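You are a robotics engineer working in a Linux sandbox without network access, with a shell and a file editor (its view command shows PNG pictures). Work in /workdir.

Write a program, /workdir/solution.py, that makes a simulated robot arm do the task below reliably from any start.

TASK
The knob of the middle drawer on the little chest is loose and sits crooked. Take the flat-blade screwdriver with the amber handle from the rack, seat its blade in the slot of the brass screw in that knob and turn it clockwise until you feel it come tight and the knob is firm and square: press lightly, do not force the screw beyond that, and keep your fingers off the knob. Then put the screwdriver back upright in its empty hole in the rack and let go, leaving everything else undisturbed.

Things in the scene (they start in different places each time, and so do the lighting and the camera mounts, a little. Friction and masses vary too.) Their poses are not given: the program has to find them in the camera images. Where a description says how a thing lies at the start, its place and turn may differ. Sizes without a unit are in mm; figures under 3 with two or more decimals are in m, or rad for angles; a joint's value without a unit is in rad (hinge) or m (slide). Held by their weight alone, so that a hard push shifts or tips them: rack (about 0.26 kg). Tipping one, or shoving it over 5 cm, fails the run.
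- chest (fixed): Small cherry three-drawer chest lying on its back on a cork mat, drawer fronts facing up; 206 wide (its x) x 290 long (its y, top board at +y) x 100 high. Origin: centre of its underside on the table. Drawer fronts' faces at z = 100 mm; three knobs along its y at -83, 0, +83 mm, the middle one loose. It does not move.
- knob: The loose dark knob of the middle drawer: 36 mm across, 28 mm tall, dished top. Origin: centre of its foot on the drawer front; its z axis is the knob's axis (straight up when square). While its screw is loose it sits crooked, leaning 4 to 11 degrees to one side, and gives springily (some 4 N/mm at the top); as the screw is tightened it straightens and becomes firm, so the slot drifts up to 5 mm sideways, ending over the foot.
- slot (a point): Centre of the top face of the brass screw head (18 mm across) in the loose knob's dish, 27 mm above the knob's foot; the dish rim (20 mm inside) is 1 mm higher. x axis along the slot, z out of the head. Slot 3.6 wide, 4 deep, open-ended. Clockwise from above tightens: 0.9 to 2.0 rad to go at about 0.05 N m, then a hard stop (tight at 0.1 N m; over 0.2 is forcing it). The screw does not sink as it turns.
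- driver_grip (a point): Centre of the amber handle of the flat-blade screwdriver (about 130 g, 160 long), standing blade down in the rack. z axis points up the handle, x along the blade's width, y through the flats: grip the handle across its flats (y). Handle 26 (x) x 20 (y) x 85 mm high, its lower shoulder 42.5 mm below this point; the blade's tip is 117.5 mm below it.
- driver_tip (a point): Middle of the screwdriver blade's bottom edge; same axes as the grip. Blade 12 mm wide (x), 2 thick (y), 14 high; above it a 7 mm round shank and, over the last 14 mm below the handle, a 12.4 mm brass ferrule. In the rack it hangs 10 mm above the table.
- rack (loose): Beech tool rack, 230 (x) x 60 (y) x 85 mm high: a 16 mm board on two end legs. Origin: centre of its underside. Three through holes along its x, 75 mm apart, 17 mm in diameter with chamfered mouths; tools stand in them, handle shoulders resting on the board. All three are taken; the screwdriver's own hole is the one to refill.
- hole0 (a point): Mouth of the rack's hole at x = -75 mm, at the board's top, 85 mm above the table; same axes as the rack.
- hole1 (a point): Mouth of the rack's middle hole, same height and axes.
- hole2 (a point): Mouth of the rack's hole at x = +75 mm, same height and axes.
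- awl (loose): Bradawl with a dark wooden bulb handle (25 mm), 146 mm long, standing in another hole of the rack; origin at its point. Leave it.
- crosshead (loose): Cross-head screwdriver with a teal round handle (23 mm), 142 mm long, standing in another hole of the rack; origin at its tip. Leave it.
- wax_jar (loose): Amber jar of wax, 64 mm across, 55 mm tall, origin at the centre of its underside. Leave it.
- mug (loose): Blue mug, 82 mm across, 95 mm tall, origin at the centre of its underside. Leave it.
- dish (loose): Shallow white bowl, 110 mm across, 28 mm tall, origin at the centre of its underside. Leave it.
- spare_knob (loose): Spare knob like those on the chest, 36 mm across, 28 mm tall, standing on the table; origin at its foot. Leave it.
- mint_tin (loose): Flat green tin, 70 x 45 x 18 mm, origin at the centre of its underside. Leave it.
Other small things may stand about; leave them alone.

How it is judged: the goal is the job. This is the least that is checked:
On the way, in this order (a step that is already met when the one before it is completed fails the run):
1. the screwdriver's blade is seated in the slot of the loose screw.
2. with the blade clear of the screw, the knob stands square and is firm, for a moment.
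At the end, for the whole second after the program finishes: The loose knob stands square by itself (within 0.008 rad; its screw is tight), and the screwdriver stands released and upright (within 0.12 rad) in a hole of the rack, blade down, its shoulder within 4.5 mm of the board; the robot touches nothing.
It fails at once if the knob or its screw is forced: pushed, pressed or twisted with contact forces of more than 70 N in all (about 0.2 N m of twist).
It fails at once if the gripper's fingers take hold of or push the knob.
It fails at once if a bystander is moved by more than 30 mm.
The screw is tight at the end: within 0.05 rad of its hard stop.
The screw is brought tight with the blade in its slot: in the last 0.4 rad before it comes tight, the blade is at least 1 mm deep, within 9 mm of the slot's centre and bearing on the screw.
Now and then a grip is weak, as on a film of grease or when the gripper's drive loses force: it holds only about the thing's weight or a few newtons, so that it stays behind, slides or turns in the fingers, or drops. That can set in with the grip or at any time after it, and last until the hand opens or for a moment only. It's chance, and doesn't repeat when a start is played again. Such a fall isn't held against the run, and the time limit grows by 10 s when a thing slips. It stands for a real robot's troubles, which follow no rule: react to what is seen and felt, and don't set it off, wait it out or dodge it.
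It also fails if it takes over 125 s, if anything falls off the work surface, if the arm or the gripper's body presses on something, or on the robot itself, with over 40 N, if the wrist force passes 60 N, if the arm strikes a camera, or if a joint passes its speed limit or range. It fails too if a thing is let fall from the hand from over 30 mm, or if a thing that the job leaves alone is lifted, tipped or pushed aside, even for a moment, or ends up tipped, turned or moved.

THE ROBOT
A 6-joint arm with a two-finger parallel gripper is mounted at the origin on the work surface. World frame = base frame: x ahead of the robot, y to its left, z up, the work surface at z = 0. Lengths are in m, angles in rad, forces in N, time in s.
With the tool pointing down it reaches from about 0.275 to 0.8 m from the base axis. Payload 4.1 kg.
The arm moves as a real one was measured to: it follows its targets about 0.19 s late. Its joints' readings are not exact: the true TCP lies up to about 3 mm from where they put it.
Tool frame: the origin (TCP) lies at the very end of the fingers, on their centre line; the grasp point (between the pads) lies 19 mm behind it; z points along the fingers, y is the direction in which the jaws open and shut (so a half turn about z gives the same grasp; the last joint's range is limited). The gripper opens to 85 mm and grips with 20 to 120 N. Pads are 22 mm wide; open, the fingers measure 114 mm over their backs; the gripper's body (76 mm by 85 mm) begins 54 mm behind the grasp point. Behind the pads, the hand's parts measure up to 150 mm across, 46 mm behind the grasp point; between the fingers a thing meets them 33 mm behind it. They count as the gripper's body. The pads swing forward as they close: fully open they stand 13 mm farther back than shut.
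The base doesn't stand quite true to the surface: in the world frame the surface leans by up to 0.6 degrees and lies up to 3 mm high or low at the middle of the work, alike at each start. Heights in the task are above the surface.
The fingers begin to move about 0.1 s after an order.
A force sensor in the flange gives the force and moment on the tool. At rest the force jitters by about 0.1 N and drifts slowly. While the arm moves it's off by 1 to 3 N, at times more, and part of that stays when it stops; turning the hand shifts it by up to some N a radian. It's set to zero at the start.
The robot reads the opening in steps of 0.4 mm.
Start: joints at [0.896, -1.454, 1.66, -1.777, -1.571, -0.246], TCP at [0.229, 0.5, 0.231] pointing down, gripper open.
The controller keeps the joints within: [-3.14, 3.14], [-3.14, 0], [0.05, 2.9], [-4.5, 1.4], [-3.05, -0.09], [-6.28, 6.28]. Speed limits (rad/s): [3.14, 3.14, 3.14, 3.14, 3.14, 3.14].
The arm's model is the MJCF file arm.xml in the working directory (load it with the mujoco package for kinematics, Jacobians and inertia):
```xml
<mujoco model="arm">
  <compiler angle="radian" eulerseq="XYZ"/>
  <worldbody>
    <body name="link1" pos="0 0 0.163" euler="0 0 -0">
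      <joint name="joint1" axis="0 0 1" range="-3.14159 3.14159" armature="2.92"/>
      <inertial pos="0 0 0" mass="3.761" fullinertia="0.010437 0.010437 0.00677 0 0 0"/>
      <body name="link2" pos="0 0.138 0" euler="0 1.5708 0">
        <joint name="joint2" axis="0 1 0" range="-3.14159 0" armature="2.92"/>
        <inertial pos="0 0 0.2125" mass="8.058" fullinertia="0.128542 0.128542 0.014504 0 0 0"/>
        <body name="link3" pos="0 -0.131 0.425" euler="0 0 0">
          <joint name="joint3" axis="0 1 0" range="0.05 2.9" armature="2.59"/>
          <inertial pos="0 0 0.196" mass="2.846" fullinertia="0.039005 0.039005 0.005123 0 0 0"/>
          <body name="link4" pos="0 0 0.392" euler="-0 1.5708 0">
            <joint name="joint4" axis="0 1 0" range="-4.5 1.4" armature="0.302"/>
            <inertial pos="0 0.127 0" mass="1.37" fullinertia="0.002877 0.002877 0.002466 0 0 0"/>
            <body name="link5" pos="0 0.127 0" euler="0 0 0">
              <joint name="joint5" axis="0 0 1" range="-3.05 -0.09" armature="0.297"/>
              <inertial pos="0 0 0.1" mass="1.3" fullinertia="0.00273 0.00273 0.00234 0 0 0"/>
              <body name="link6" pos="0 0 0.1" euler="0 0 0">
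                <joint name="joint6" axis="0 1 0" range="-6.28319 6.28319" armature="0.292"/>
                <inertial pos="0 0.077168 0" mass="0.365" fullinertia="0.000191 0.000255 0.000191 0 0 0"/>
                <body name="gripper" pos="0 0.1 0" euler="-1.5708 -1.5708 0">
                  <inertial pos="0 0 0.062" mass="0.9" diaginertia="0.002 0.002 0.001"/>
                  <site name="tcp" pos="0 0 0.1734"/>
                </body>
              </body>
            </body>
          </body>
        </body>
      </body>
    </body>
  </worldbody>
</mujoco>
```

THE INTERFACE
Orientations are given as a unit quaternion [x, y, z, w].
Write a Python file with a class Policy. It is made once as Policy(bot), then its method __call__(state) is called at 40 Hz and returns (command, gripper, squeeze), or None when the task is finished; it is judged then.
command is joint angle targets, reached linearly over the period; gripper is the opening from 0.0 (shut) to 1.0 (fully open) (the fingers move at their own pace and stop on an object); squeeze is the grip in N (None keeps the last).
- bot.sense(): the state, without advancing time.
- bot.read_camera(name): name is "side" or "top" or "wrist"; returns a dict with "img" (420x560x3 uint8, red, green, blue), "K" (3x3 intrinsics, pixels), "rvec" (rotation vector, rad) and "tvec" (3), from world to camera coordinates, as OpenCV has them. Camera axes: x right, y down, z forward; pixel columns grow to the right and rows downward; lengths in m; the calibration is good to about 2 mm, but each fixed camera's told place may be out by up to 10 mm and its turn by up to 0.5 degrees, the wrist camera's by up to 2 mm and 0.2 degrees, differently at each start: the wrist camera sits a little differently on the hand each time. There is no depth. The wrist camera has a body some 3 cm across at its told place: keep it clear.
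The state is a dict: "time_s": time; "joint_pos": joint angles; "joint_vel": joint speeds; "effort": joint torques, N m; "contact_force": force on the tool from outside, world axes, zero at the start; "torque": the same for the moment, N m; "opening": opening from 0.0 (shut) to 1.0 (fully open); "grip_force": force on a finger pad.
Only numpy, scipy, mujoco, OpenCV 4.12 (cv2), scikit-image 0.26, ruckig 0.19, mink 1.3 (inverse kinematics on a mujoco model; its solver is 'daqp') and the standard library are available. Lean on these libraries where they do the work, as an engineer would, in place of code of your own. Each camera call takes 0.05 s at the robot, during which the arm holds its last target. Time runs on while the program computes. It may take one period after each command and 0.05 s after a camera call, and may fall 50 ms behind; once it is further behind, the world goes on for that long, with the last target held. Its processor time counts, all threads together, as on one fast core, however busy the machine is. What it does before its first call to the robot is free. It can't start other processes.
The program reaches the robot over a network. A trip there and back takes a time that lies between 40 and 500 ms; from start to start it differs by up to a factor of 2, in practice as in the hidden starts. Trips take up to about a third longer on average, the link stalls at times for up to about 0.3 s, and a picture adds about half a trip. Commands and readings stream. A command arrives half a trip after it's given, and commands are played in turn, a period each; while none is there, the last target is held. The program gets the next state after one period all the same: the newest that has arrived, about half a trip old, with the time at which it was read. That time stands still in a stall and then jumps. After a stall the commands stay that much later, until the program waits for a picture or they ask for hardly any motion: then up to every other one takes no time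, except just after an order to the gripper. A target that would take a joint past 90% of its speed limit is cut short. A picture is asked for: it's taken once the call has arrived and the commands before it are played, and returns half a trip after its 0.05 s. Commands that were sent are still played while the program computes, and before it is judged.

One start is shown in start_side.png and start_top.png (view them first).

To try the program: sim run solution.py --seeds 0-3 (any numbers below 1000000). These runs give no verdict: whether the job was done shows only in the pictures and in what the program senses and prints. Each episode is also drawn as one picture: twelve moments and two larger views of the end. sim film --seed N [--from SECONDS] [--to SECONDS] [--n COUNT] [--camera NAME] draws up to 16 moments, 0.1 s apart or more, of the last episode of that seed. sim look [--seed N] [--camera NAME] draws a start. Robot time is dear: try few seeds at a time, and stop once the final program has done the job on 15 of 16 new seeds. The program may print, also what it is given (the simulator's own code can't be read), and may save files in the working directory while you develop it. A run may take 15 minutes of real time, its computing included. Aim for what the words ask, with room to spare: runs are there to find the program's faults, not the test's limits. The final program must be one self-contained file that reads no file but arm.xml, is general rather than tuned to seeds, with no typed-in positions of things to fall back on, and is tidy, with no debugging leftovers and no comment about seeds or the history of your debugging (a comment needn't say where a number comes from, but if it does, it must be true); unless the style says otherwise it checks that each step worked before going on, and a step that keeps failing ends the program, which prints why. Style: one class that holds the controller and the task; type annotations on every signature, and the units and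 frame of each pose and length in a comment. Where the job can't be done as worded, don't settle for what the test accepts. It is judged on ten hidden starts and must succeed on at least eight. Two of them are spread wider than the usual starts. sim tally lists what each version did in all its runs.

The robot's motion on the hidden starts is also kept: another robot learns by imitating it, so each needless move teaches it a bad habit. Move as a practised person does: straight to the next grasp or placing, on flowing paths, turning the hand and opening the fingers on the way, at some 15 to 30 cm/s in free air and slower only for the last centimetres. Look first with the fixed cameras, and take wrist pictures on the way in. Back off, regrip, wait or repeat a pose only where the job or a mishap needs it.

View /workdir/start_side.png

View /workdir/start_top.png

```bash
cd /workdir; ls -la; sim --help; sim run --help; sim look --help; sim film --help; nproc; python -V
```

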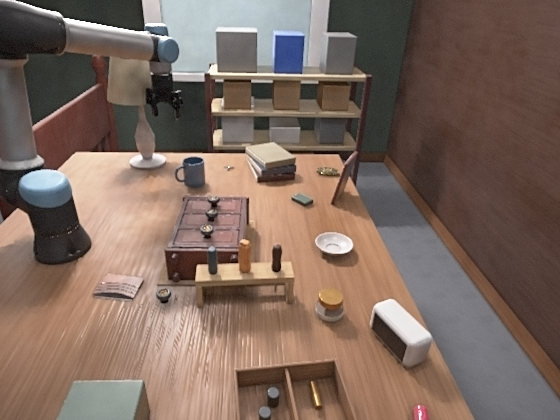

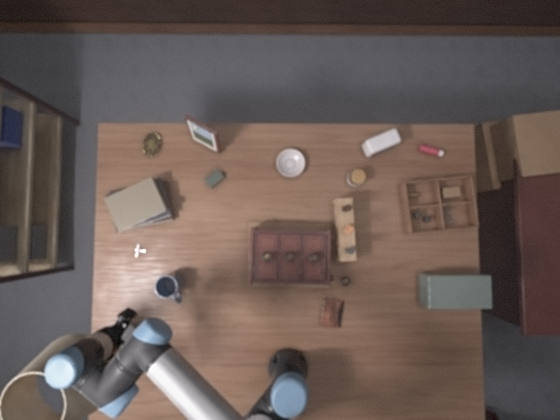

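```text
total 624
drwxr-xr-x  3 agent agent   4096 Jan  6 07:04 .
drwxr-xr-x 23 root  root    4096 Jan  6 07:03 ..
-rw-r--r--  1 agent agent   1908 Jan  1  1970 arm.xml
drwxr-xr-x  2 agent agent   4096 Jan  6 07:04 pics
-rw-r--r--  1 agent agent 331562 Jan  1  1970 start_side.png
-rw-r--r--  1 agent agent 286961 Jan  1  1970 start_top.png
usage: sim [-h] {run,look,film,tally} ...

positional arguments:
  {run,look,film,tally}

options:
  -h, --help            show this help message and exit
usage: sim run [-h] [--seeds SEEDS] [--film] program

positional arguments:
  program

options:
  -h, --help     show this help message and exit
  --seeds SEEDS
  --film
usage: sim look [-h] [--seed SEED] [--camera CAMERA]

options:
  -h, --help       show this help message and exit
  --seed SEED
  --camera CAMERA
usage: sim film [-h] [--seed SEED] [--from START] [--to STOP] [--n N]
                [--camera CAMERA]

options:
  -h, --help       show this help message and exit
  --seed SEED
  --from START
  --to STOP
  --n N
  --camera CAMERA
4
Python 3.13.15
```

```bash
cd /workdir; for s in 0 1 2 3 4 5; do sim look --seed $s --camera top; sim look --seed $s --camera side; done; sim look --seed 0 --camera wrist; ls pics; sim tally
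```

```text
picture: /workdir/pics/look_1.png
picture: /workdir/pics/look_2.png
picture: /workdir/pics/look_3.png
picture: /workdir/pics/look_4.png
picture: /workdir/pics/look_5.png
picture: /workdir/pics/look_6.png
picture: /workdir/pics/look_7.png
picture: /workdir/pics/look_8.png
picture: /workdir/pics/look_9.png
picture: /workdir/pics/look_10.png
picture: /workdir/pics/look_11.png
picture: /workdir/pics/look_12.png
picture: /workdir/pics/look_13.png
look_1.png
look_10.png
look_11.png
look_12.png
look_13.png
look_2.png
look_3.png
look_4.png
look_5.png
look_6.png
look_7.png
look_8.png
look_9.png
no runs yet
```

```bash
cd /workdir; python -c "
import cv2,numpy as np
I=[cv2.imread(f'pics/look_{i}.png') for i in range(1,14)]
print([i.shape for i in I])
cv2.imwrite('m_top.png',np.vstack([np.hstack(I[0:6:2]),np.hstack(I[6:12:2])]))
cv2.imwrite('m_side.png',np.vstack([np.hstack(I[1:6:2]),np.hstack(I[7:12:2])]))
"
```

View /workdir/m_top.png

View /workdir/m_side.png

View /workdir/pics/look_13.png

```text
[(420, 560, 3), (420, 560, 3), (420, 560, 3), (420, 560, 3), (420, 560, 3), (420, 560, 3), (420, 560, 3), (420, 560, 3), (420, 560, 3), (420, 560, 3), (420, 560, 3), (420, 560, 3), (420, 560, 3)]
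```

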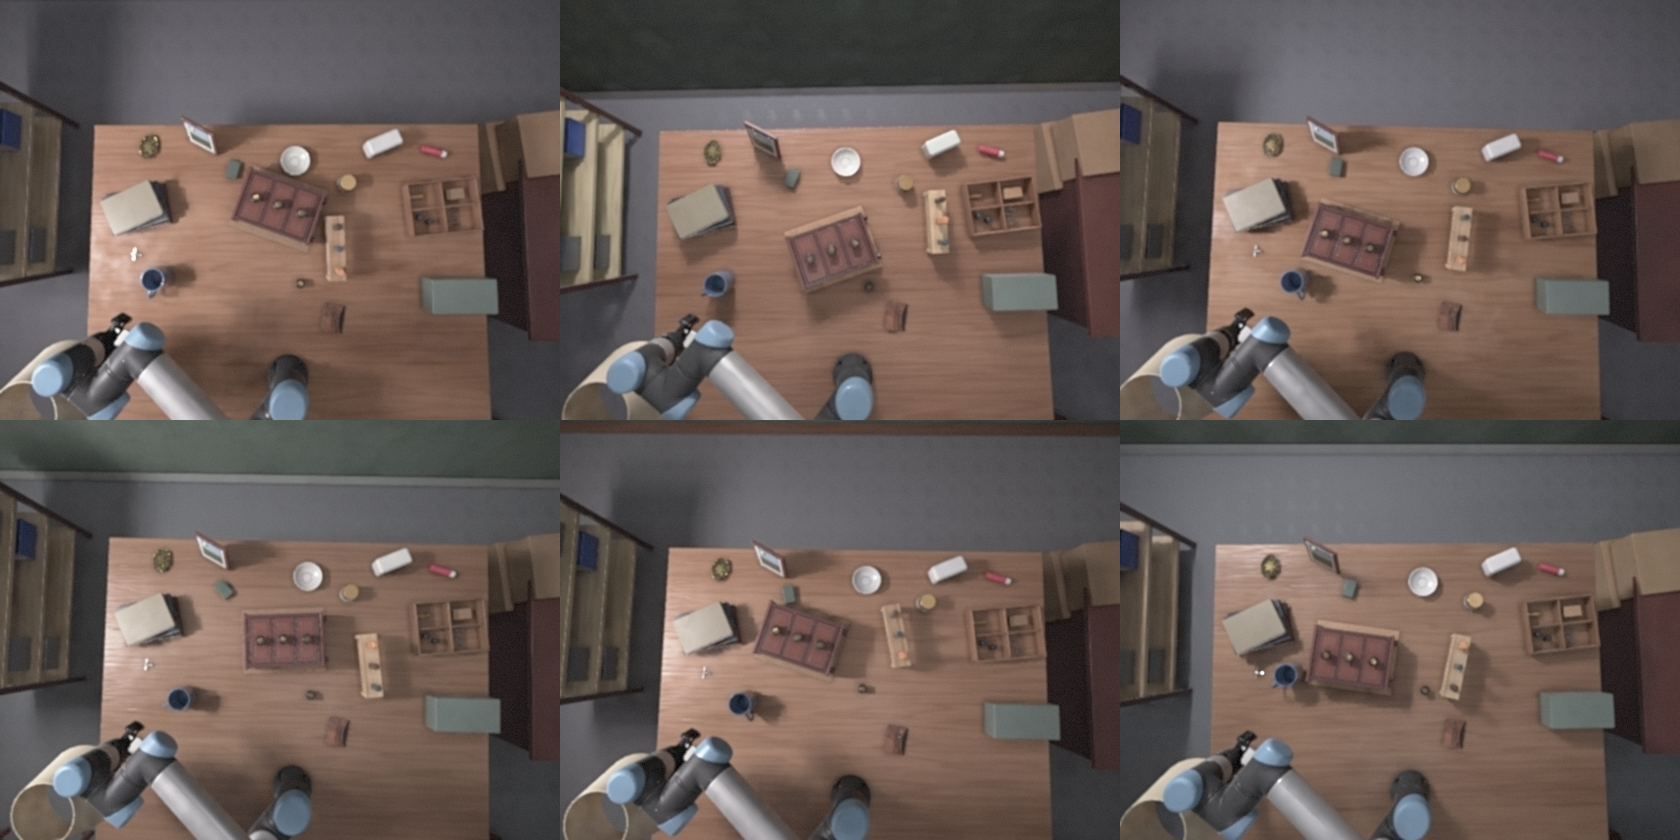

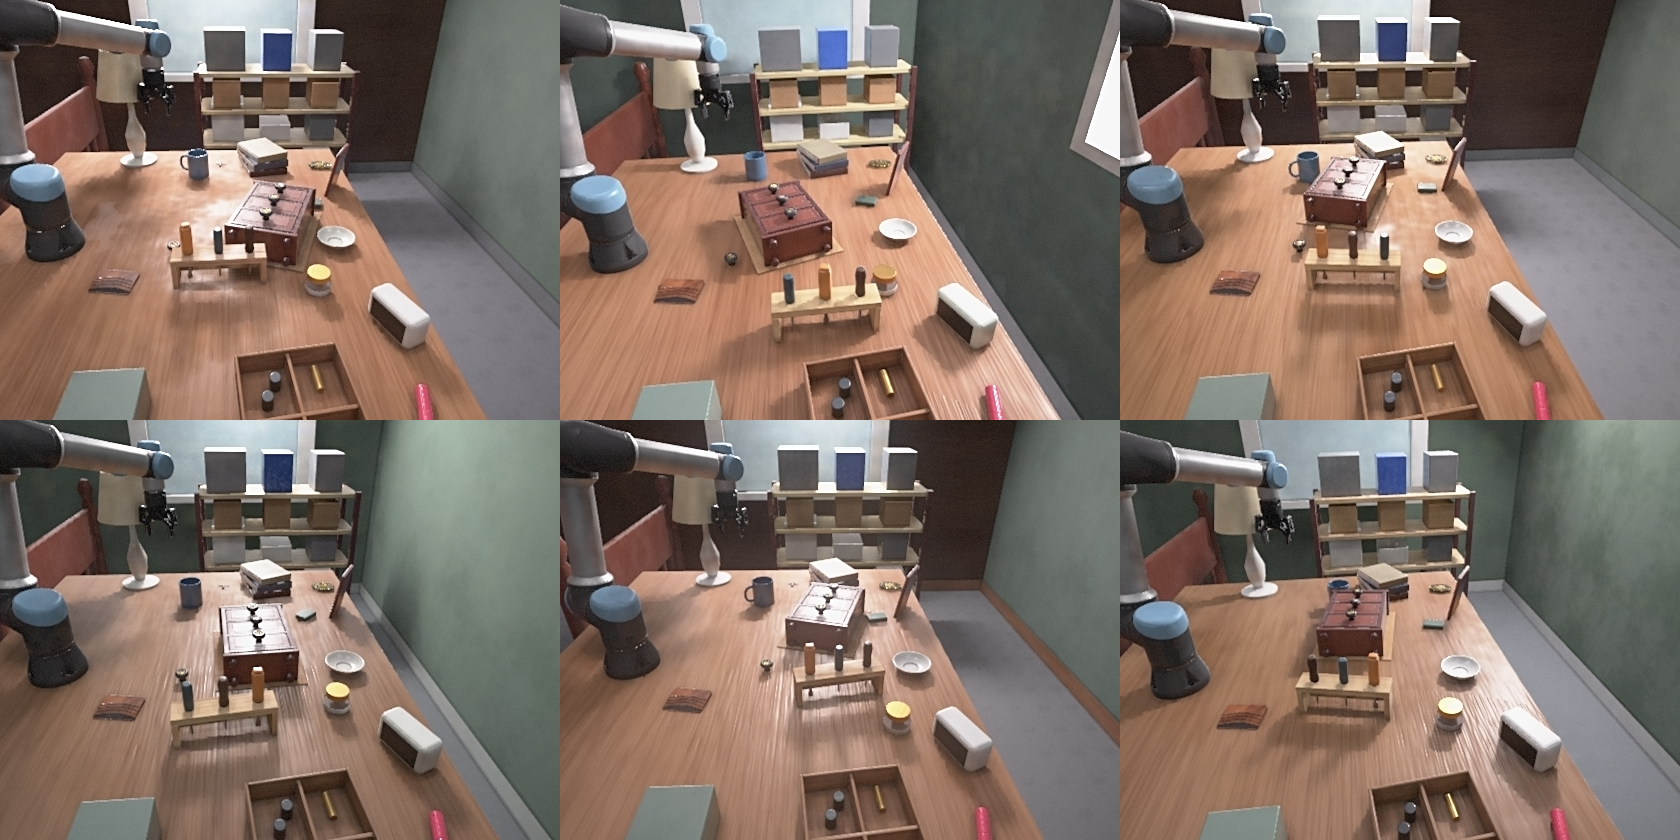

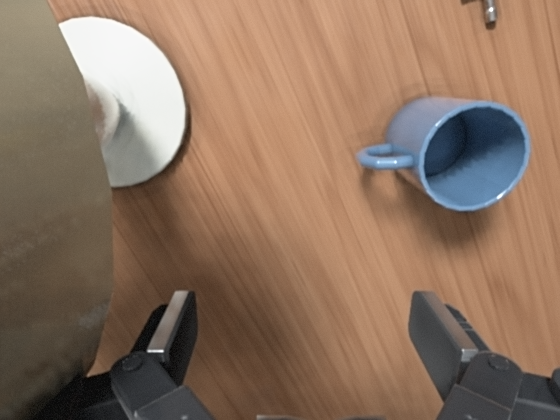

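```bash
cd /workdir; mkdir -p dev data; cat > dev/probe0.py <<'E'
import numpy as np, pickle, time, os
class Policy:
    def __init__(s,bot):
        s.bot=bot; d={}
        d['s0']=bot.sense()
        for n in ('top','side','wrist'):
            d[n]=bot.read_camera(n); print(n,bot.sense()['time_s'])
        pickle.dump(d,open(f'/workdir/data/p0_{time.time_ns()}.pkl','wb'))
        print(d['s0'],os.getcwd())
        for n in ('top','side','wrist'): print(n,{k:v for k,v in d[n].items() if k!='img'})
    def __call__(s,st):
        print(st['time_s']); return None
E
sim run dev/probe0.py --seeds 0-1; ls data pics
```

```text
seed 0: ran (3.16 s)
  peaks (forces smoothed over 0.04 s; joint_speed as a share of its limit): {'wrist_N': 0.03, 'joint_speed': 0.0}
  printed:
    top 0.4167
    side 1.075
    wrist 1.6333
    {'time_s': 0.0, 'joint_pos': array([ 0.895896, -1.4535  ,  1.660008, -1.777296, -1.5708  , -0.246108]), 'joint_vel': array([ 6.65080604e-04, -8.27928496e-04, -2.17718571e-03,  1.90024582e-05,
           -2.17148109e-03,  4.26078854e-04]), 'effort': array([ 9.78197106e-02, -2.81814302e+01, -2.26283544e+01, -2.51220294e+00,
           -1.27184194e-03,  3.62400432e-03]), 'contact_force': array([0., 0., 0.]), 'torque': array([-2.91652334e-05, -4.10364152e-04,  2.48233543e-04]), 'grip_force': 0.0, 'opening': 1.0012997658079623} /workdir
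    top {'K': array([[322.64973836,   0.        , 281.22188407],
           [  0.        , 322.64973836, 210.9854478 ],
           [  0.        ,   0.        ,   1.        ]]), 'rvec': array([ 2.17329773, -2.19582349,  0.07270709]), 'tvec': array([0.02940857, 0.61335566, 1.20124252])}
    side {'K': array([[393.06088912,   0.        , 268.79928675],
           [  0.        , 393.06088912, 205.96464997],
           [  0.        ,   0.        ,   1.        ]]), 'rvec': array([ 2.06617071, -0.07177835,  0.05488637]), 'tvec': array([-0.60410133,  0.11721347,  1.1240984 ])}
    wrist {'K': array([[373.52960066,   0.        , 277.40285063],
           [  0.        , 373.52960066, 213.11706894],
           [  0.        ,   0.        ,   1.        ]]), 'rvec': array([-2.74983175,  0.59841884,  0.10078645]), 'tvec': array([0.00963453, 0.47726595, 0.56000272])}
    1.6333
seed 1: ran (3.11 s)
  peaks (forces smoothed over 0.04 s; joint_speed as a share of its limit): {'wrist_N': 0.03, 'joint_speed': 0.0}
  printed:
    top 0.4083
    side 1.0167
    wrist 1.6
    {'time_s': 0.0, 'joint_pos': array([ 0.895896, -1.4535  ,  1.659996, -1.777296, -1.5708  , -0.246096]), 'joint_vel': array([-4.14206906e-04, -6.71060731e-05, -1.94699229e-03,  6.03611325e-04,
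            8.31839155e-04,  1.78789184e-03]), 'effort': array([ 9.97882872e-02, -2.81933342e+01, -2.26238615e+01, -2.51085480e+00,
            8.75958614e-03,  8.44647853e-03]), 'contact_force': array([0., 0., 0.]), 'torque': array([0.00475635, 0.00317072, 0.00179225]), 'grip_force': 0.0, 'opening': 1.0012997658079623} /workdir
    top {'K': array([[322.64973836,   0.        , 281.22188407],
           [  0.        , 322.64973836, 210.9854478 ],
           [  0.        ,   0.        ,   1.        ]]), 'rvec': array([ 2.15395749, -2.19831872,  0.07670989]), 'tvec': array([0.05467721, 0.60395461, 1.21420005])}
    side {'K': array([[393.06088912,   0.        , 268.79928675],
           [  0.        , 393.06088912, 205.96464997],
           [  0.        ,   0.        ,   1.        ]]), 'rvec': array([ 2.08030416, -0.11060918,  0.0331148 ]), 'tvec': array([-0.59891384,  0.14070117,  1.12075358])}
    wrist {'K': array([[373.52960066,   0.        , 277.40285063],
           [  0.        , 373.52960066, 213.11706894],
           [  0.        ,   0.        ,   1.        ]]), 'rvec': array([-2.74983166,  0.59841868,  0.1007864 ]), 'tvec': array([0.00963624, 0.47726598, 0.56000308])}
    1.6
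2 run
data:
p0_1799219119204894884.pkl
p0_1799219119362986230.pkl

pics:
look_1.png
look_10.png
look_11.png
look_12.png
look_13.png
look_2.png
look_3.png
look_4.png
look_5.png
look_6.png
look_7.png
look_8.png
look_9.png
```

```bash
cd /workdir; cat > dev/common.py <<'E'
import numpy as np, mujoco, cv2, pickle, glob
from scipy.spatial.transform import Rotation as Rot
np.set_printoptions(precision=4,suppress=True,linewidth=160)
m=mujoco.MjModel.from_xml_path('/workdir/arm.xml'); d=mujoco.MjData(m)
def fk(q):
    d.qpos[:]=q; mujoco.mj_kinematics(m,d); T=np.eye(4); T[:3,:3]=d.site_xmat[0].reshape(3,3); T[:3,3]=d.site_xpos[0]; return T
def campose(c):
    R=cv2.Rodrigues(np.array(c['rvec'],float))[0]; T=np.eye(4); T[:3,:3]=R.T; T[:3,3]=-R.T@c['tvec']; return T
E
cd dev; python -c "
from common import *
for f in sorted(glob.glob('../data/p0*')):
    D=pickle.load(open(f,'rb')); T=fk(D['s0']['joint_pos']); print(T)
    print(np.linalg.inv(T)@campose(D['wrist'])); print(campose(D['top']));print(campose(D['side']))
a=cv2.imread('../pics/look_1.png')[140:300,210:380]; b=cv2.imread('../pics/look_2.png')[160:320,150:370]
cv2.imwrite('../m.png',np.hstack([cv2.resize(x,None,fx=4,fy=4,interpolation=cv2.INTER_CUBIC) for x in (a,b)]))
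"
```

View /workdir/m.png

```text
[[ 0.4158  0.9095  0.      0.2287]
 [ 0.9095 -0.4158 -0.      0.5002]
 [-0.      0.     -1.      0.2313]
 [ 0.      0.      0.      1.    ]]
[[ 0.0002 -0.945  -0.3272  0.0842]
 [ 1.      0.0002 -0.     -0.0097]
 [ 0.0001 -0.3272  0.945  -0.1417]
 [ 0.      0.      0.      1.    ]]
[[-0.02   -0.9966  0.0798  0.5062]
 [-0.9997  0.0207  0.0085  0.0319]
 [-0.0101 -0.0796 -0.9968  1.2589]
 [ 0.      0.      0.      1.    ]]
[[ 0.9954 -0.0652  0.0699  0.527 ]
 [-0.0929 -0.4863  0.8688 -0.9609]
 [-0.0226 -0.8713 -0.4902  0.6584]
 [ 0.      0.      0.      1.    ]]
[[ 0.4158  0.9095 -0.      0.2287]
 [ 0.9095 -0.4158 -0.      0.5002]
 [-0.      0.     -1.      0.2313]
 [ 0.      0.      0.      1.    ]]
[[ 0.0002 -0.945  -0.3272  0.0842]
 [ 1.      0.0002 -0.     -0.0097]
 [ 0.0001 -0.3272  0.945  -0.1417]
 [ 0.      0.      0.      1.    ]]
[[-0.0102 -0.9975  0.0695  0.5287]
 [-0.9999  0.0104  0.0026  0.0199]
 [-0.0033 -0.0694 -0.9976  1.241 ]
 [ 0.      0.      0.      1.    ]]
[[ 0.9972 -0.0279  0.0697  0.5274]
 [-0.0745 -0.4753  0.8767 -0.9748]
 [ 0.0087 -0.8794 -0.4761  0.6434]
 [ 0.      0.      0.      1.    ]]
```

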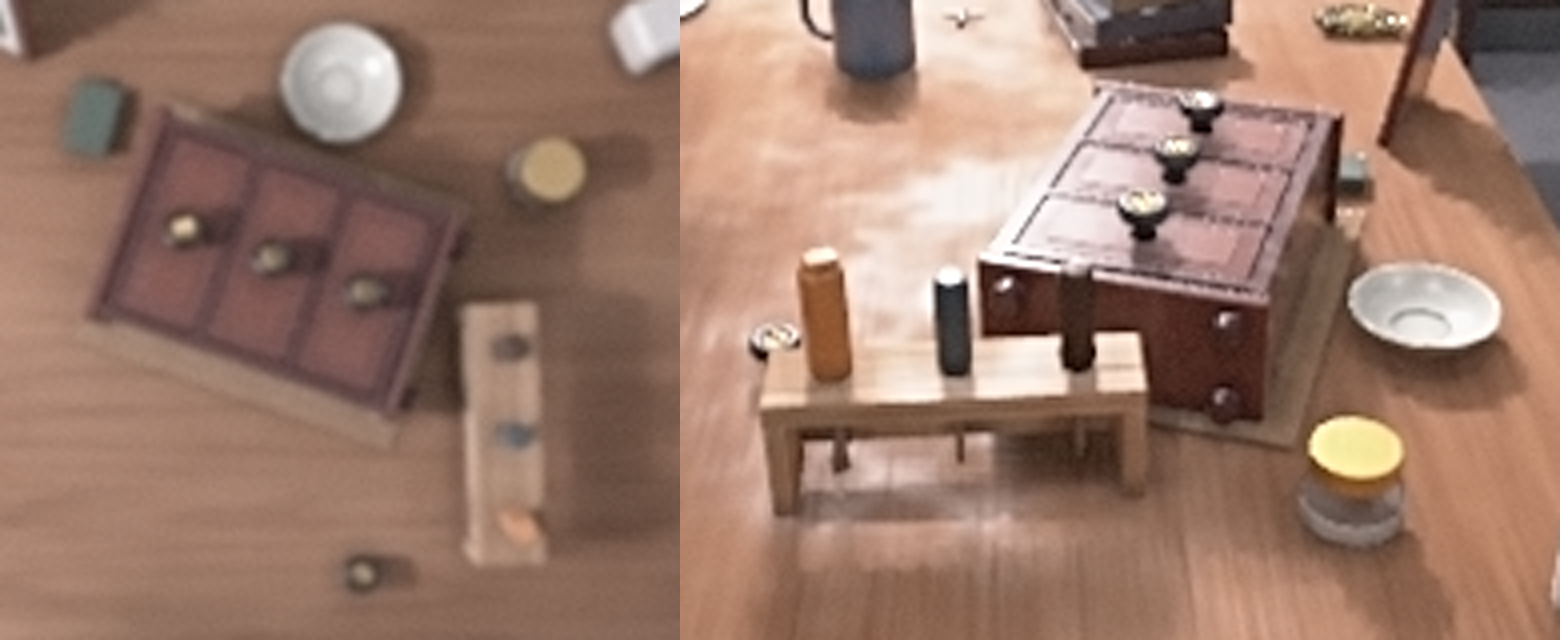

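```bash
cd /workdir; mkdir -p looks; time (for s in $(seq 0 35); do for c in top side; do f=$(sim look --seed $s --camera $c | sed 's/picture: //'); cp $f looks/${c}_$s.png; done; done); python -c "
import cv2,numpy as np
I=[cv2.imread(f'looks/top_{i}.png')[110:350,160:440] for i in range(36)]
cv2.imwrite('m_top.png',np.vstack([np.hstack(I[i:i+6]) for i in range(0,36,6)]))
I=[cv2.imread(f'looks/side_{i}.png')[130:370,120:400] for i in range(36)]
cv2.imwrite('m_side.png',np.vstack([np.hstack(I[i:i+6]) for i in range(0,36,6)]))
"; sim tally
```

View /workdir/m_top.png

View /workdir/m_side.png

```text
version 1, dev/probe0.py: 2 runs, on seeds 0-1; peak wrist force 0 N, highest fall 0 mm, largest shift of a thing to be left alone 0 mm
The program as it stands hasn't run.

real	2m22.530s
user	0m2.876s
sys	0m0.766s
```

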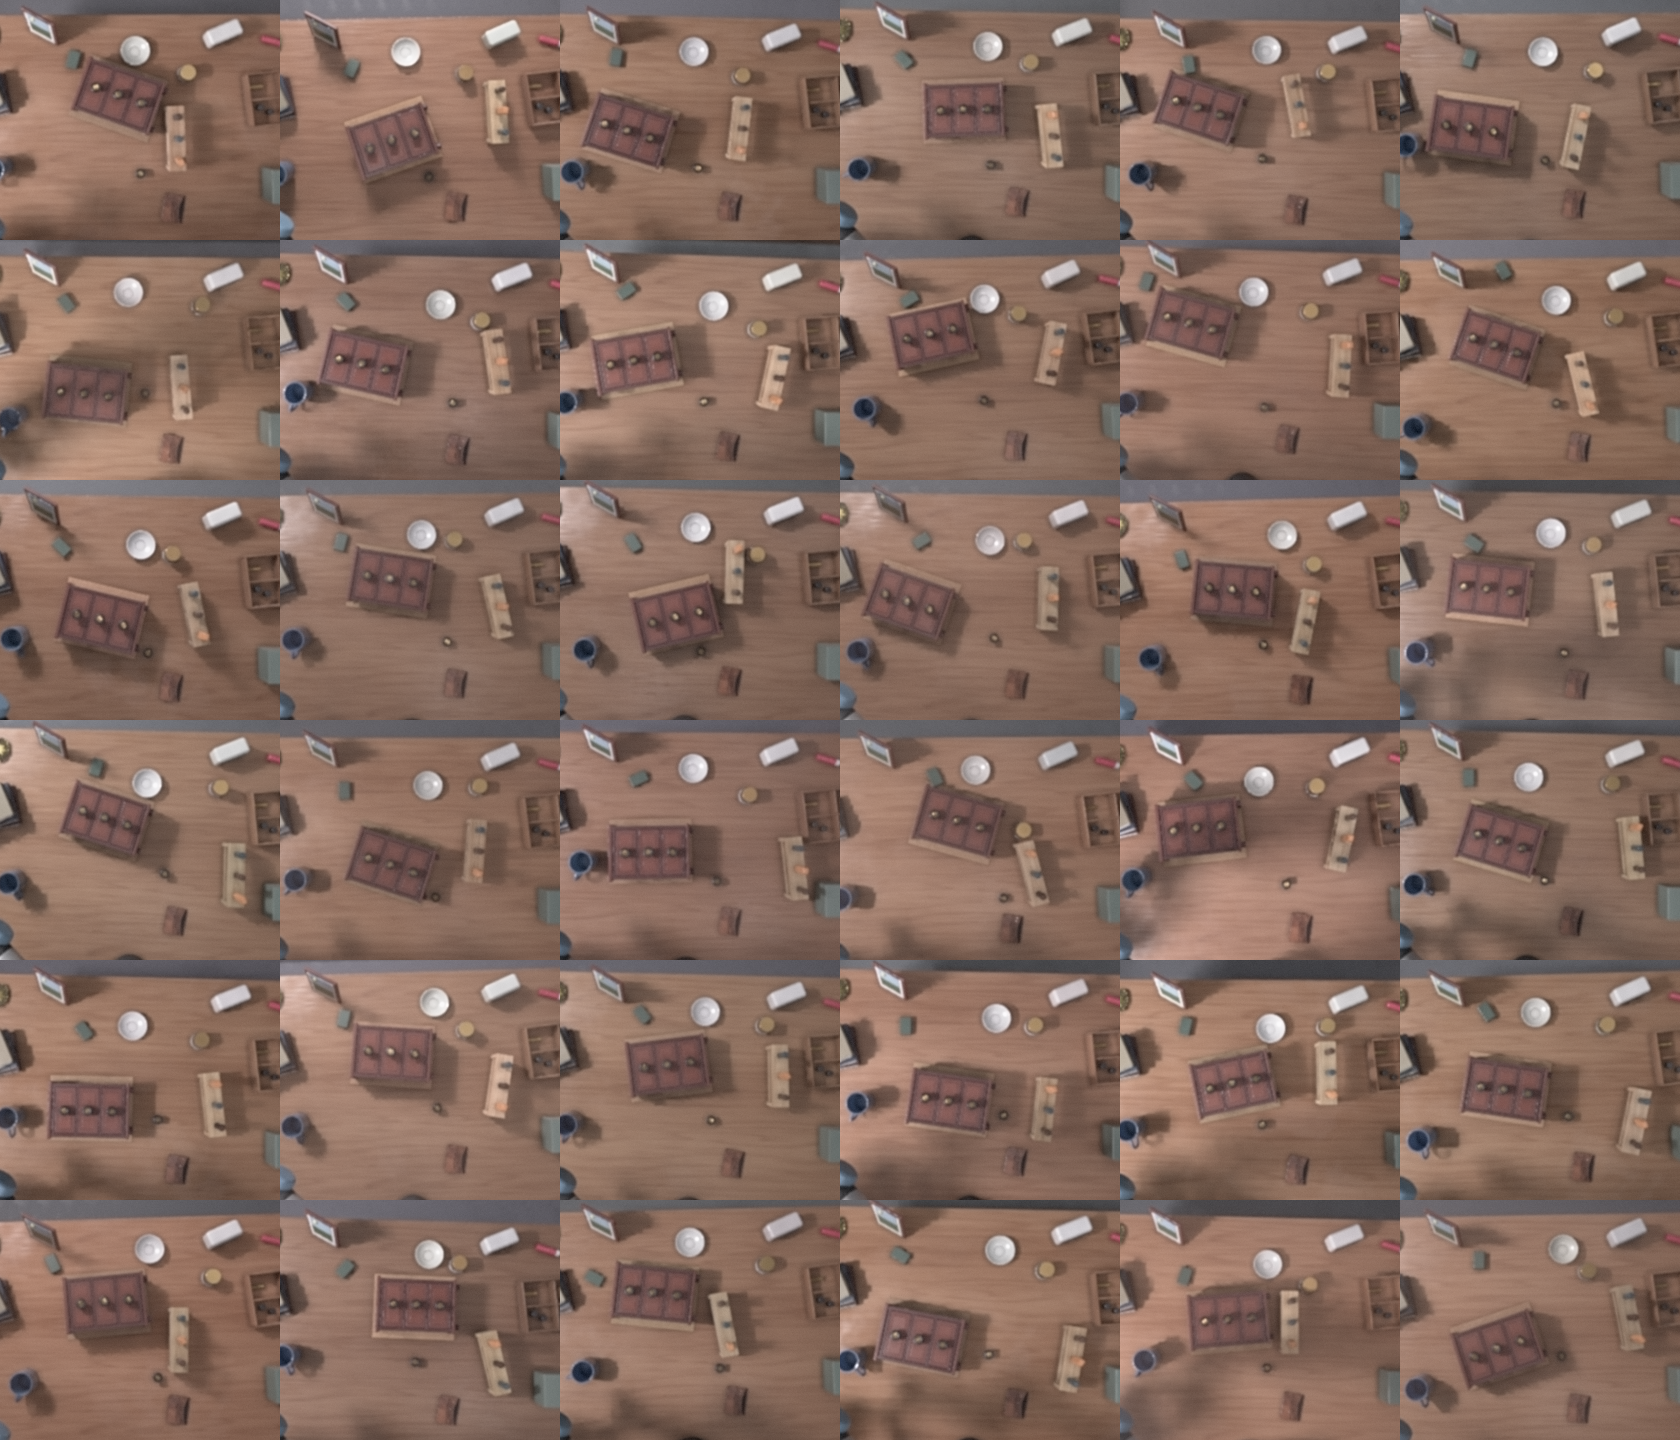

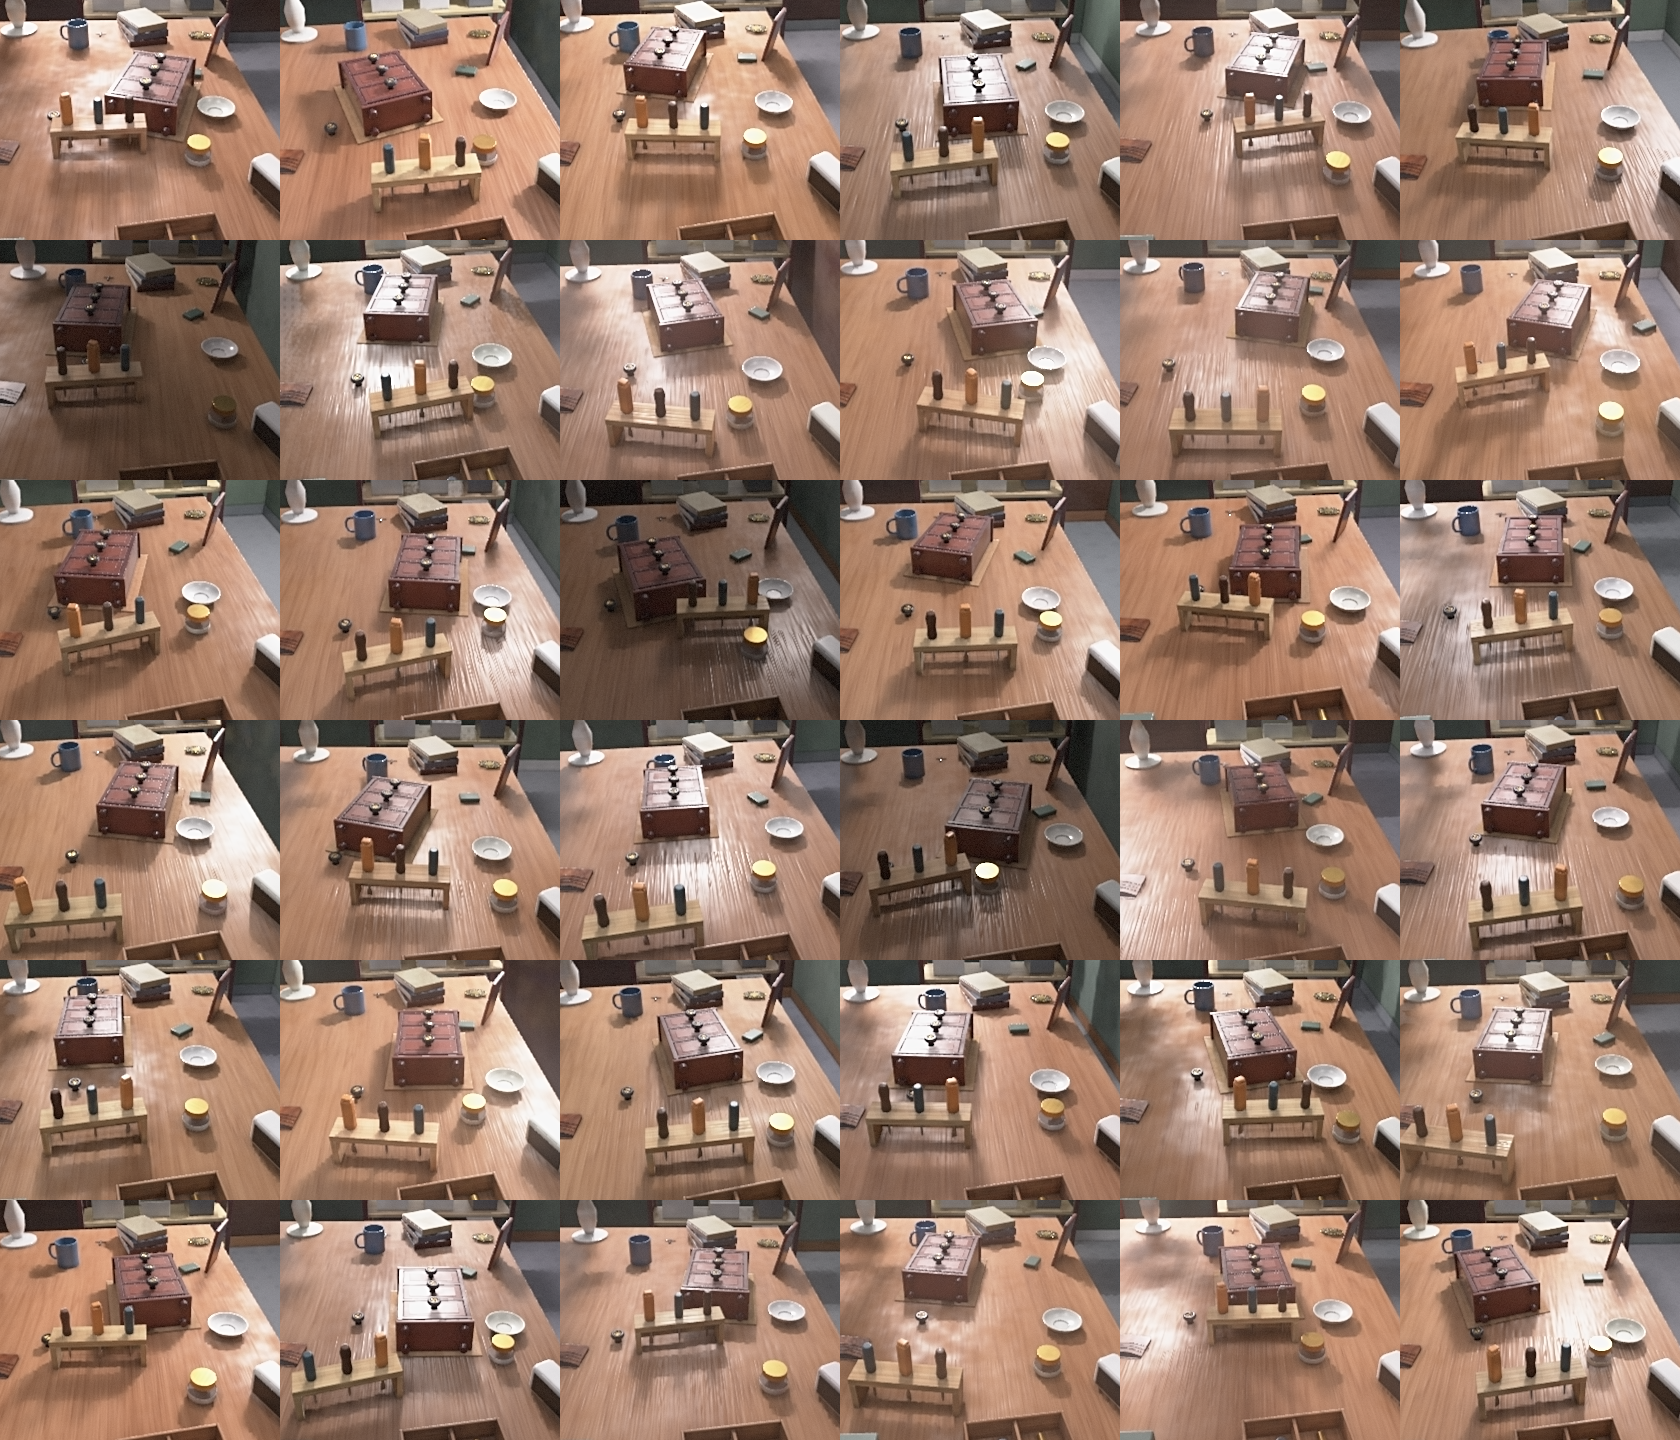

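```bash
cd /workdir/dev; cat > coarse.py <<'E'
from common import *
import time
def project(cam,P):
    R=cv2.Rodrigues(np.array(cam['rvec'],float))[0]; p=(P@R.T+cam['tvec'])@cam['K'].T
    return (p[...,:2]/p[...,2:]).astype(np.float32)
def sample(img,uv): return cv2.remap(img,uv[...,0],uv[...,1],cv2.INTER_LINEAR,borderMode=cv2.BORDER_REPLICATE)
STEP=0.005
xs=np.arange(0.1,0.95,STEP); ys=np.arange(-0.65,0.65,STEP)
X,Y=np.meshgrid(xs,ys,indexing='ij')
def plan(cam,F,z): return sample(F,project(cam,np.stack([X,Y,np.full_like(X,z)],-1)))
def kern(yaw,n):
    g=np.arange(-n,n+1)*STEP; a,b=np.meshgrid(g,g,indexing='ij')
    return a*np.cos(yaw)+b*np.sin(yaw), -a*np.sin(yaw)+b*np.cos(yaw)
def rect(F,size,yaws):
    out=[]
    for yaw in yaws:
        u,v=kern(yaw,42); e=np.maximum(abs(u)-size[0]/2,abs(v)-size[1]/2)
        i=np.clip(.5-e/STEP,0,1); o=np.clip(.5-(e-.02)/STEP,0,1)-i
        out.append(cv2.filter2D(F,-1,(i/i.sum()-o/o.sum()).astype(np.float32)))
    return np.array(out)
def detect(cam):
    L=np.log(cam['img'].astype(np.float32)+8); r,g,b=L[...,0],L[...,1],L[...,2]
    cherry=r+b-2*g
    yaws=np.arange(-90,90,5)*np.pi/180
    reach=(np.hypot(X,Y)>.26)&(np.hypot(X,Y)<.82)
    S=rect(plan(cam,np.minimum(cherry,r-g),.1),(.206,.29),yaws)*reach
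    k,i,j=np.unravel_index(S.argmax(),S.shape); chest=(xs[i],ys[j],yaws[k],S.max())
    beech=np.minimum(g,np.log(190))-2*np.maximum(cherry,-.1)+ 2*np.minimum(r-b-.25,0)
    S=rect(plan(cam,beech.astype(np.float32),.085),(.23,.06),yaws)*reach
    amb=cv2.GaussianBlur(plan(cam,2*r-g-b+.5*r,.15),(0,0),1.); amb=amb-cv2.GaussianBlur(amb,(0,0),4)
    dark=cv2.GaussianBlur(plan(cam,-r,.125),(0,0),1.); dark=dark-cv2.GaussianBlur(dark,(0,0),4)
    best=[]
    for k,yaw in enumerate(yaws):
        ii,jj=np.nonzero(S[k]>0.4*S.max())
        if not len(ii): continue
        h=np.array([-1,0,1])[:,None]*.075/STEP
        I=np.clip(np.rint(ii+h*np.cos(yaw)).astype(int),0,len(xs)-1);J=np.clip(np.rint(jj+h*np.sin(yaw)).astype(int),0,len(ys)-1)
        A=amb[I,J];D=dark[I,J]
        sc=S[k,ii,jj]+np.minimum(np.minimum(np.roll(D,1,0),np.roll(D,2,0)),.3)+np.minimum(A,.3)
        a,n=np.unravel_index(sc.argmax(),sc.shape); best.append((sc.max(),xs[ii[n]],ys[jj[n]],yaw,a-1,S[k,ii[n],jj[n]],A[a,n],np.sort(D[:,n])[1]))
    return chest,max(best)
if __name__=='__main__':
    cam=pickle.load(open(sorted(glob.glob('../data/p0*'))[0],'rb'))['top']; O=[]
    for s in range(36):
        im=cv2.imread(f'../looks/top_{s}.png'); cam['img']=im[...,::-1].copy(); t=time.time(); c,r=detect(cam)
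        print(s,np.array(c),np.array(r),round(time.time()-t,2))
        for (x,y,a),sz,z in ((c[:3],(.206,.29),.1),(r[1:4],(.23,.06),.085)):
            P=np.array([[x+u*sz[0]/2*np.cos(a)-v*sz[1]/2*np.sin(a),y+u*sz[0]/2*np.sin(a)+v*sz[1]/2*np.cos(a),z] for u,v in((1,1),(1,-1),(-1,-1),(-1,1))])
            cv2.polylines(im,[np.rint(project(cam,P)).astype(np.int32)],True,(0,255,0))
        p=project(cam,np.array([[r[1]+r[4]*.075*np.cos(r[3]),r[2]+r[4]*.075*np.sin(r[3]),.15],[c[0],c[1],.127]]))
        for q in p: cv2.circle(im,tuple(np.rint(q).astype(int)),6,(255,255,0))
        O.append(im[110:350,160:440])
    cv2.imwrite('../m.png',np.vstack([np.hstack(O[i:i+6]) for i in range(0,36,6)]))
E
python coarse.py
```

View /workdir/m.png

```text
0 [ 0.62    0.055  -0.3491  0.1531] [ 0.7852  0.465  -0.15    0.     -1.      0.3864  0.1816  0.2172] 0.33
1 [0.46   0.08   0.3491 0.1262] [ 0.9062  0.555  -0.305   0.0873  0.      0.4041  0.2479  0.2542] 0.3
2 [ 0.5     0.235  -0.3491  0.1599] [ 0.7721  0.5    -0.17   -0.1745 -1.      0.3229  0.187   0.2622] 0.31
3 [0.565  0.035  0.     0.1455] [ 0.8098  0.47   -0.27    0.0873  1.      0.3853  0.2071  0.2175] 0.3
4 [ 0.58    0.195  -0.3491  0.1523] [ 0.7993  0.13    0.62   -0.7854  1.      0.309   0.3228  0.1903] 0.28
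5 [ 0.505   0.225  -0.1745  0.1678] [ 0.8566  0.465  -0.155  -0.1745  1.      0.3158  0.255   0.2858] 0.21
6 [ 0.42    0.175  -0.0873  0.1422] [ 0.737   0.43   -0.17    0.0873  0.      0.2684  0.1685  0.3189] 0.21
7 [ 0.52    0.18   -0.2618  0.1525] [ 0.785   0.52   -0.3     0.1745  0.      0.2967  0.2401  0.2482] 0.22
8 [0.535  0.21   0.1745 0.1619] [ 0.8627  0.465  -0.29   -0.2618 -1.      0.3611  0.2361  0.2655] 0.21
9 [0.625  0.155  0.1745 0.1677] [ 0.8116  0.55   -0.285  -0.2618  0.      0.2746  0.2462  0.2908] 0.21
10 [ 0.67    0.225  -0.2618  0.1405] [ 0.7592  0.505  -0.315  -0.0873  1.      0.318   0.1869  0.2543] 0.21
11 [ 0.585   0.135  -0.3491  0.164 ] [ 0.8424  0.13    0.595  -0.6981  1.      0.2685  0.281   0.2929] 0.22
12 [ 0.465   0.12   -0.2618  0.1498] [ 0.8555  0.475  -0.22    0.1745 -1.      0.3824  0.2968  0.1763] 0.21
13 [ 0.605   0.085  -0.1745  0.1378] [ 0.769   0.5    -0.3     0.2618  0.      0.363   0.2237  0.1823] 0.2
14 [0.47   0.065  0.1745 0.1575] [ 0.9418  0.63   -0.155  -0.0873  1.      0.479   0.2718  0.1911] 0.21
15 [ 0.53    0.235  -0.3491  0.1224] [ 0.8525  0.53   -0.275  -0.0873  0.      0.3178  0.2734  0.2614] 0.21
16 [ 0.565   0.075  -0.0873  0.144 ] [ 0.8821  0.45   -0.185  -0.1745  1.      0.4332  0.1913  0.2577] 0.2
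17 [ 0.575   0.165  -0.0873  0.1427] [ 0.8536  0.51   -0.265   0.0873  0.      0.3924  0.2775  0.1837] 0.21
18 [ 0.61    0.1    -0.3491  0.1563] [ 0.7859  0.4    -0.355  -0.0873 -1.      0.2945  0.2619  0.2295] 0.21
19 [ 0.445   0.08   -0.3491  0.1393] [ 0.6517  0.49   -0.225  -0.1745 -1.      0.2246  0.2028  0.2244] 0.21
20 [0.49   0.16   0.     0.1333] [ 0.7018  0.135   0.625  -0.6981  1.      0.22    0.2422  0.2395] 0.22
21 [ 0.6     0.055  -0.3491  0.1347] [ 0.8024  0.405  -0.21    0.1745  1.      0.304   0.246   0.2523] 0.23
22 [0.575  0.2    0.0873 0.1473] [ 0.8486  0.53   -0.32   -0.1745  0.      0.3303  0.2788  0.2396] 0.22
23 [ 0.535   0.12   -0.3491  0.1663] [ 0.8841  0.495  -0.355   0.      1.      0.3984  0.2674  0.2183] 0.23
24 [0.43   0.16   0.     0.1585] [ 0.8218  0.435  -0.285   0.0873  1.      0.3396  0.2406  0.2416] 0.23
25 [ 0.63    0.075  -0.0873  0.1343] [ 0.817   0.505  -0.31   -0.2618 -1.      0.3255  0.2296  0.2619] 0.22
26 [0.585  0.09   0.0873 0.158 ] [ 0.7764  0.54   -0.31    0.      0.      0.3177  0.2486  0.2101] 0.22
27 [ 0.46    0.09   -0.1745  0.1464] [ 0.7277  0.42   -0.255  -0.0873  1.      0.2199  0.231   0.2767] 0.21
28 [0.52   0.075  0.1745 0.1607] [ 0.8309  0.55   -0.27   -0.0873 -1.      0.3208  0.2329  0.2773] 0.23
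29 [ 0.5     0.105  -0.1745  0.161 ] [ 0.7984  0.38   -0.355  -0.2618  0.      0.2593  0.2423  0.2968] 0.21
30 [0.595  0.1    0.0873 0.1296] [ 0.9041  0.455  -0.16    0.      0.      0.4783  0.232   0.1938] 0.22
31 [ 0.585  -0.015  -0.0873  0.1582] [ 0.9237  0.375  -0.285   0.1745  1.      0.4097  0.2557  0.2583] 0.22
32 [ 0.63    0.145  -0.0873  0.1622] [ 0.9649  0.51   -0.11    0.1745 -1.      0.5176  0.2502  0.197 ] 0.24
33 [ 0.47    0.19   -0.1745  0.1383] [ 0.7942  0.385  -0.345  -0.1745  0.      0.3136  0.2508  0.2299] 0.24
34 [0.535  0.09   0.0873 0.1263] [ 0.8766  0.52   -0.13   -0.0873 -1.      0.489   0.1398  0.2479] 0.25
35 [0.43   0.13   0.3491 0.1274] [ 0.6946  0.53   -0.345   0.1745 -1.      0.221   0.2584  0.2151] 0.23
```

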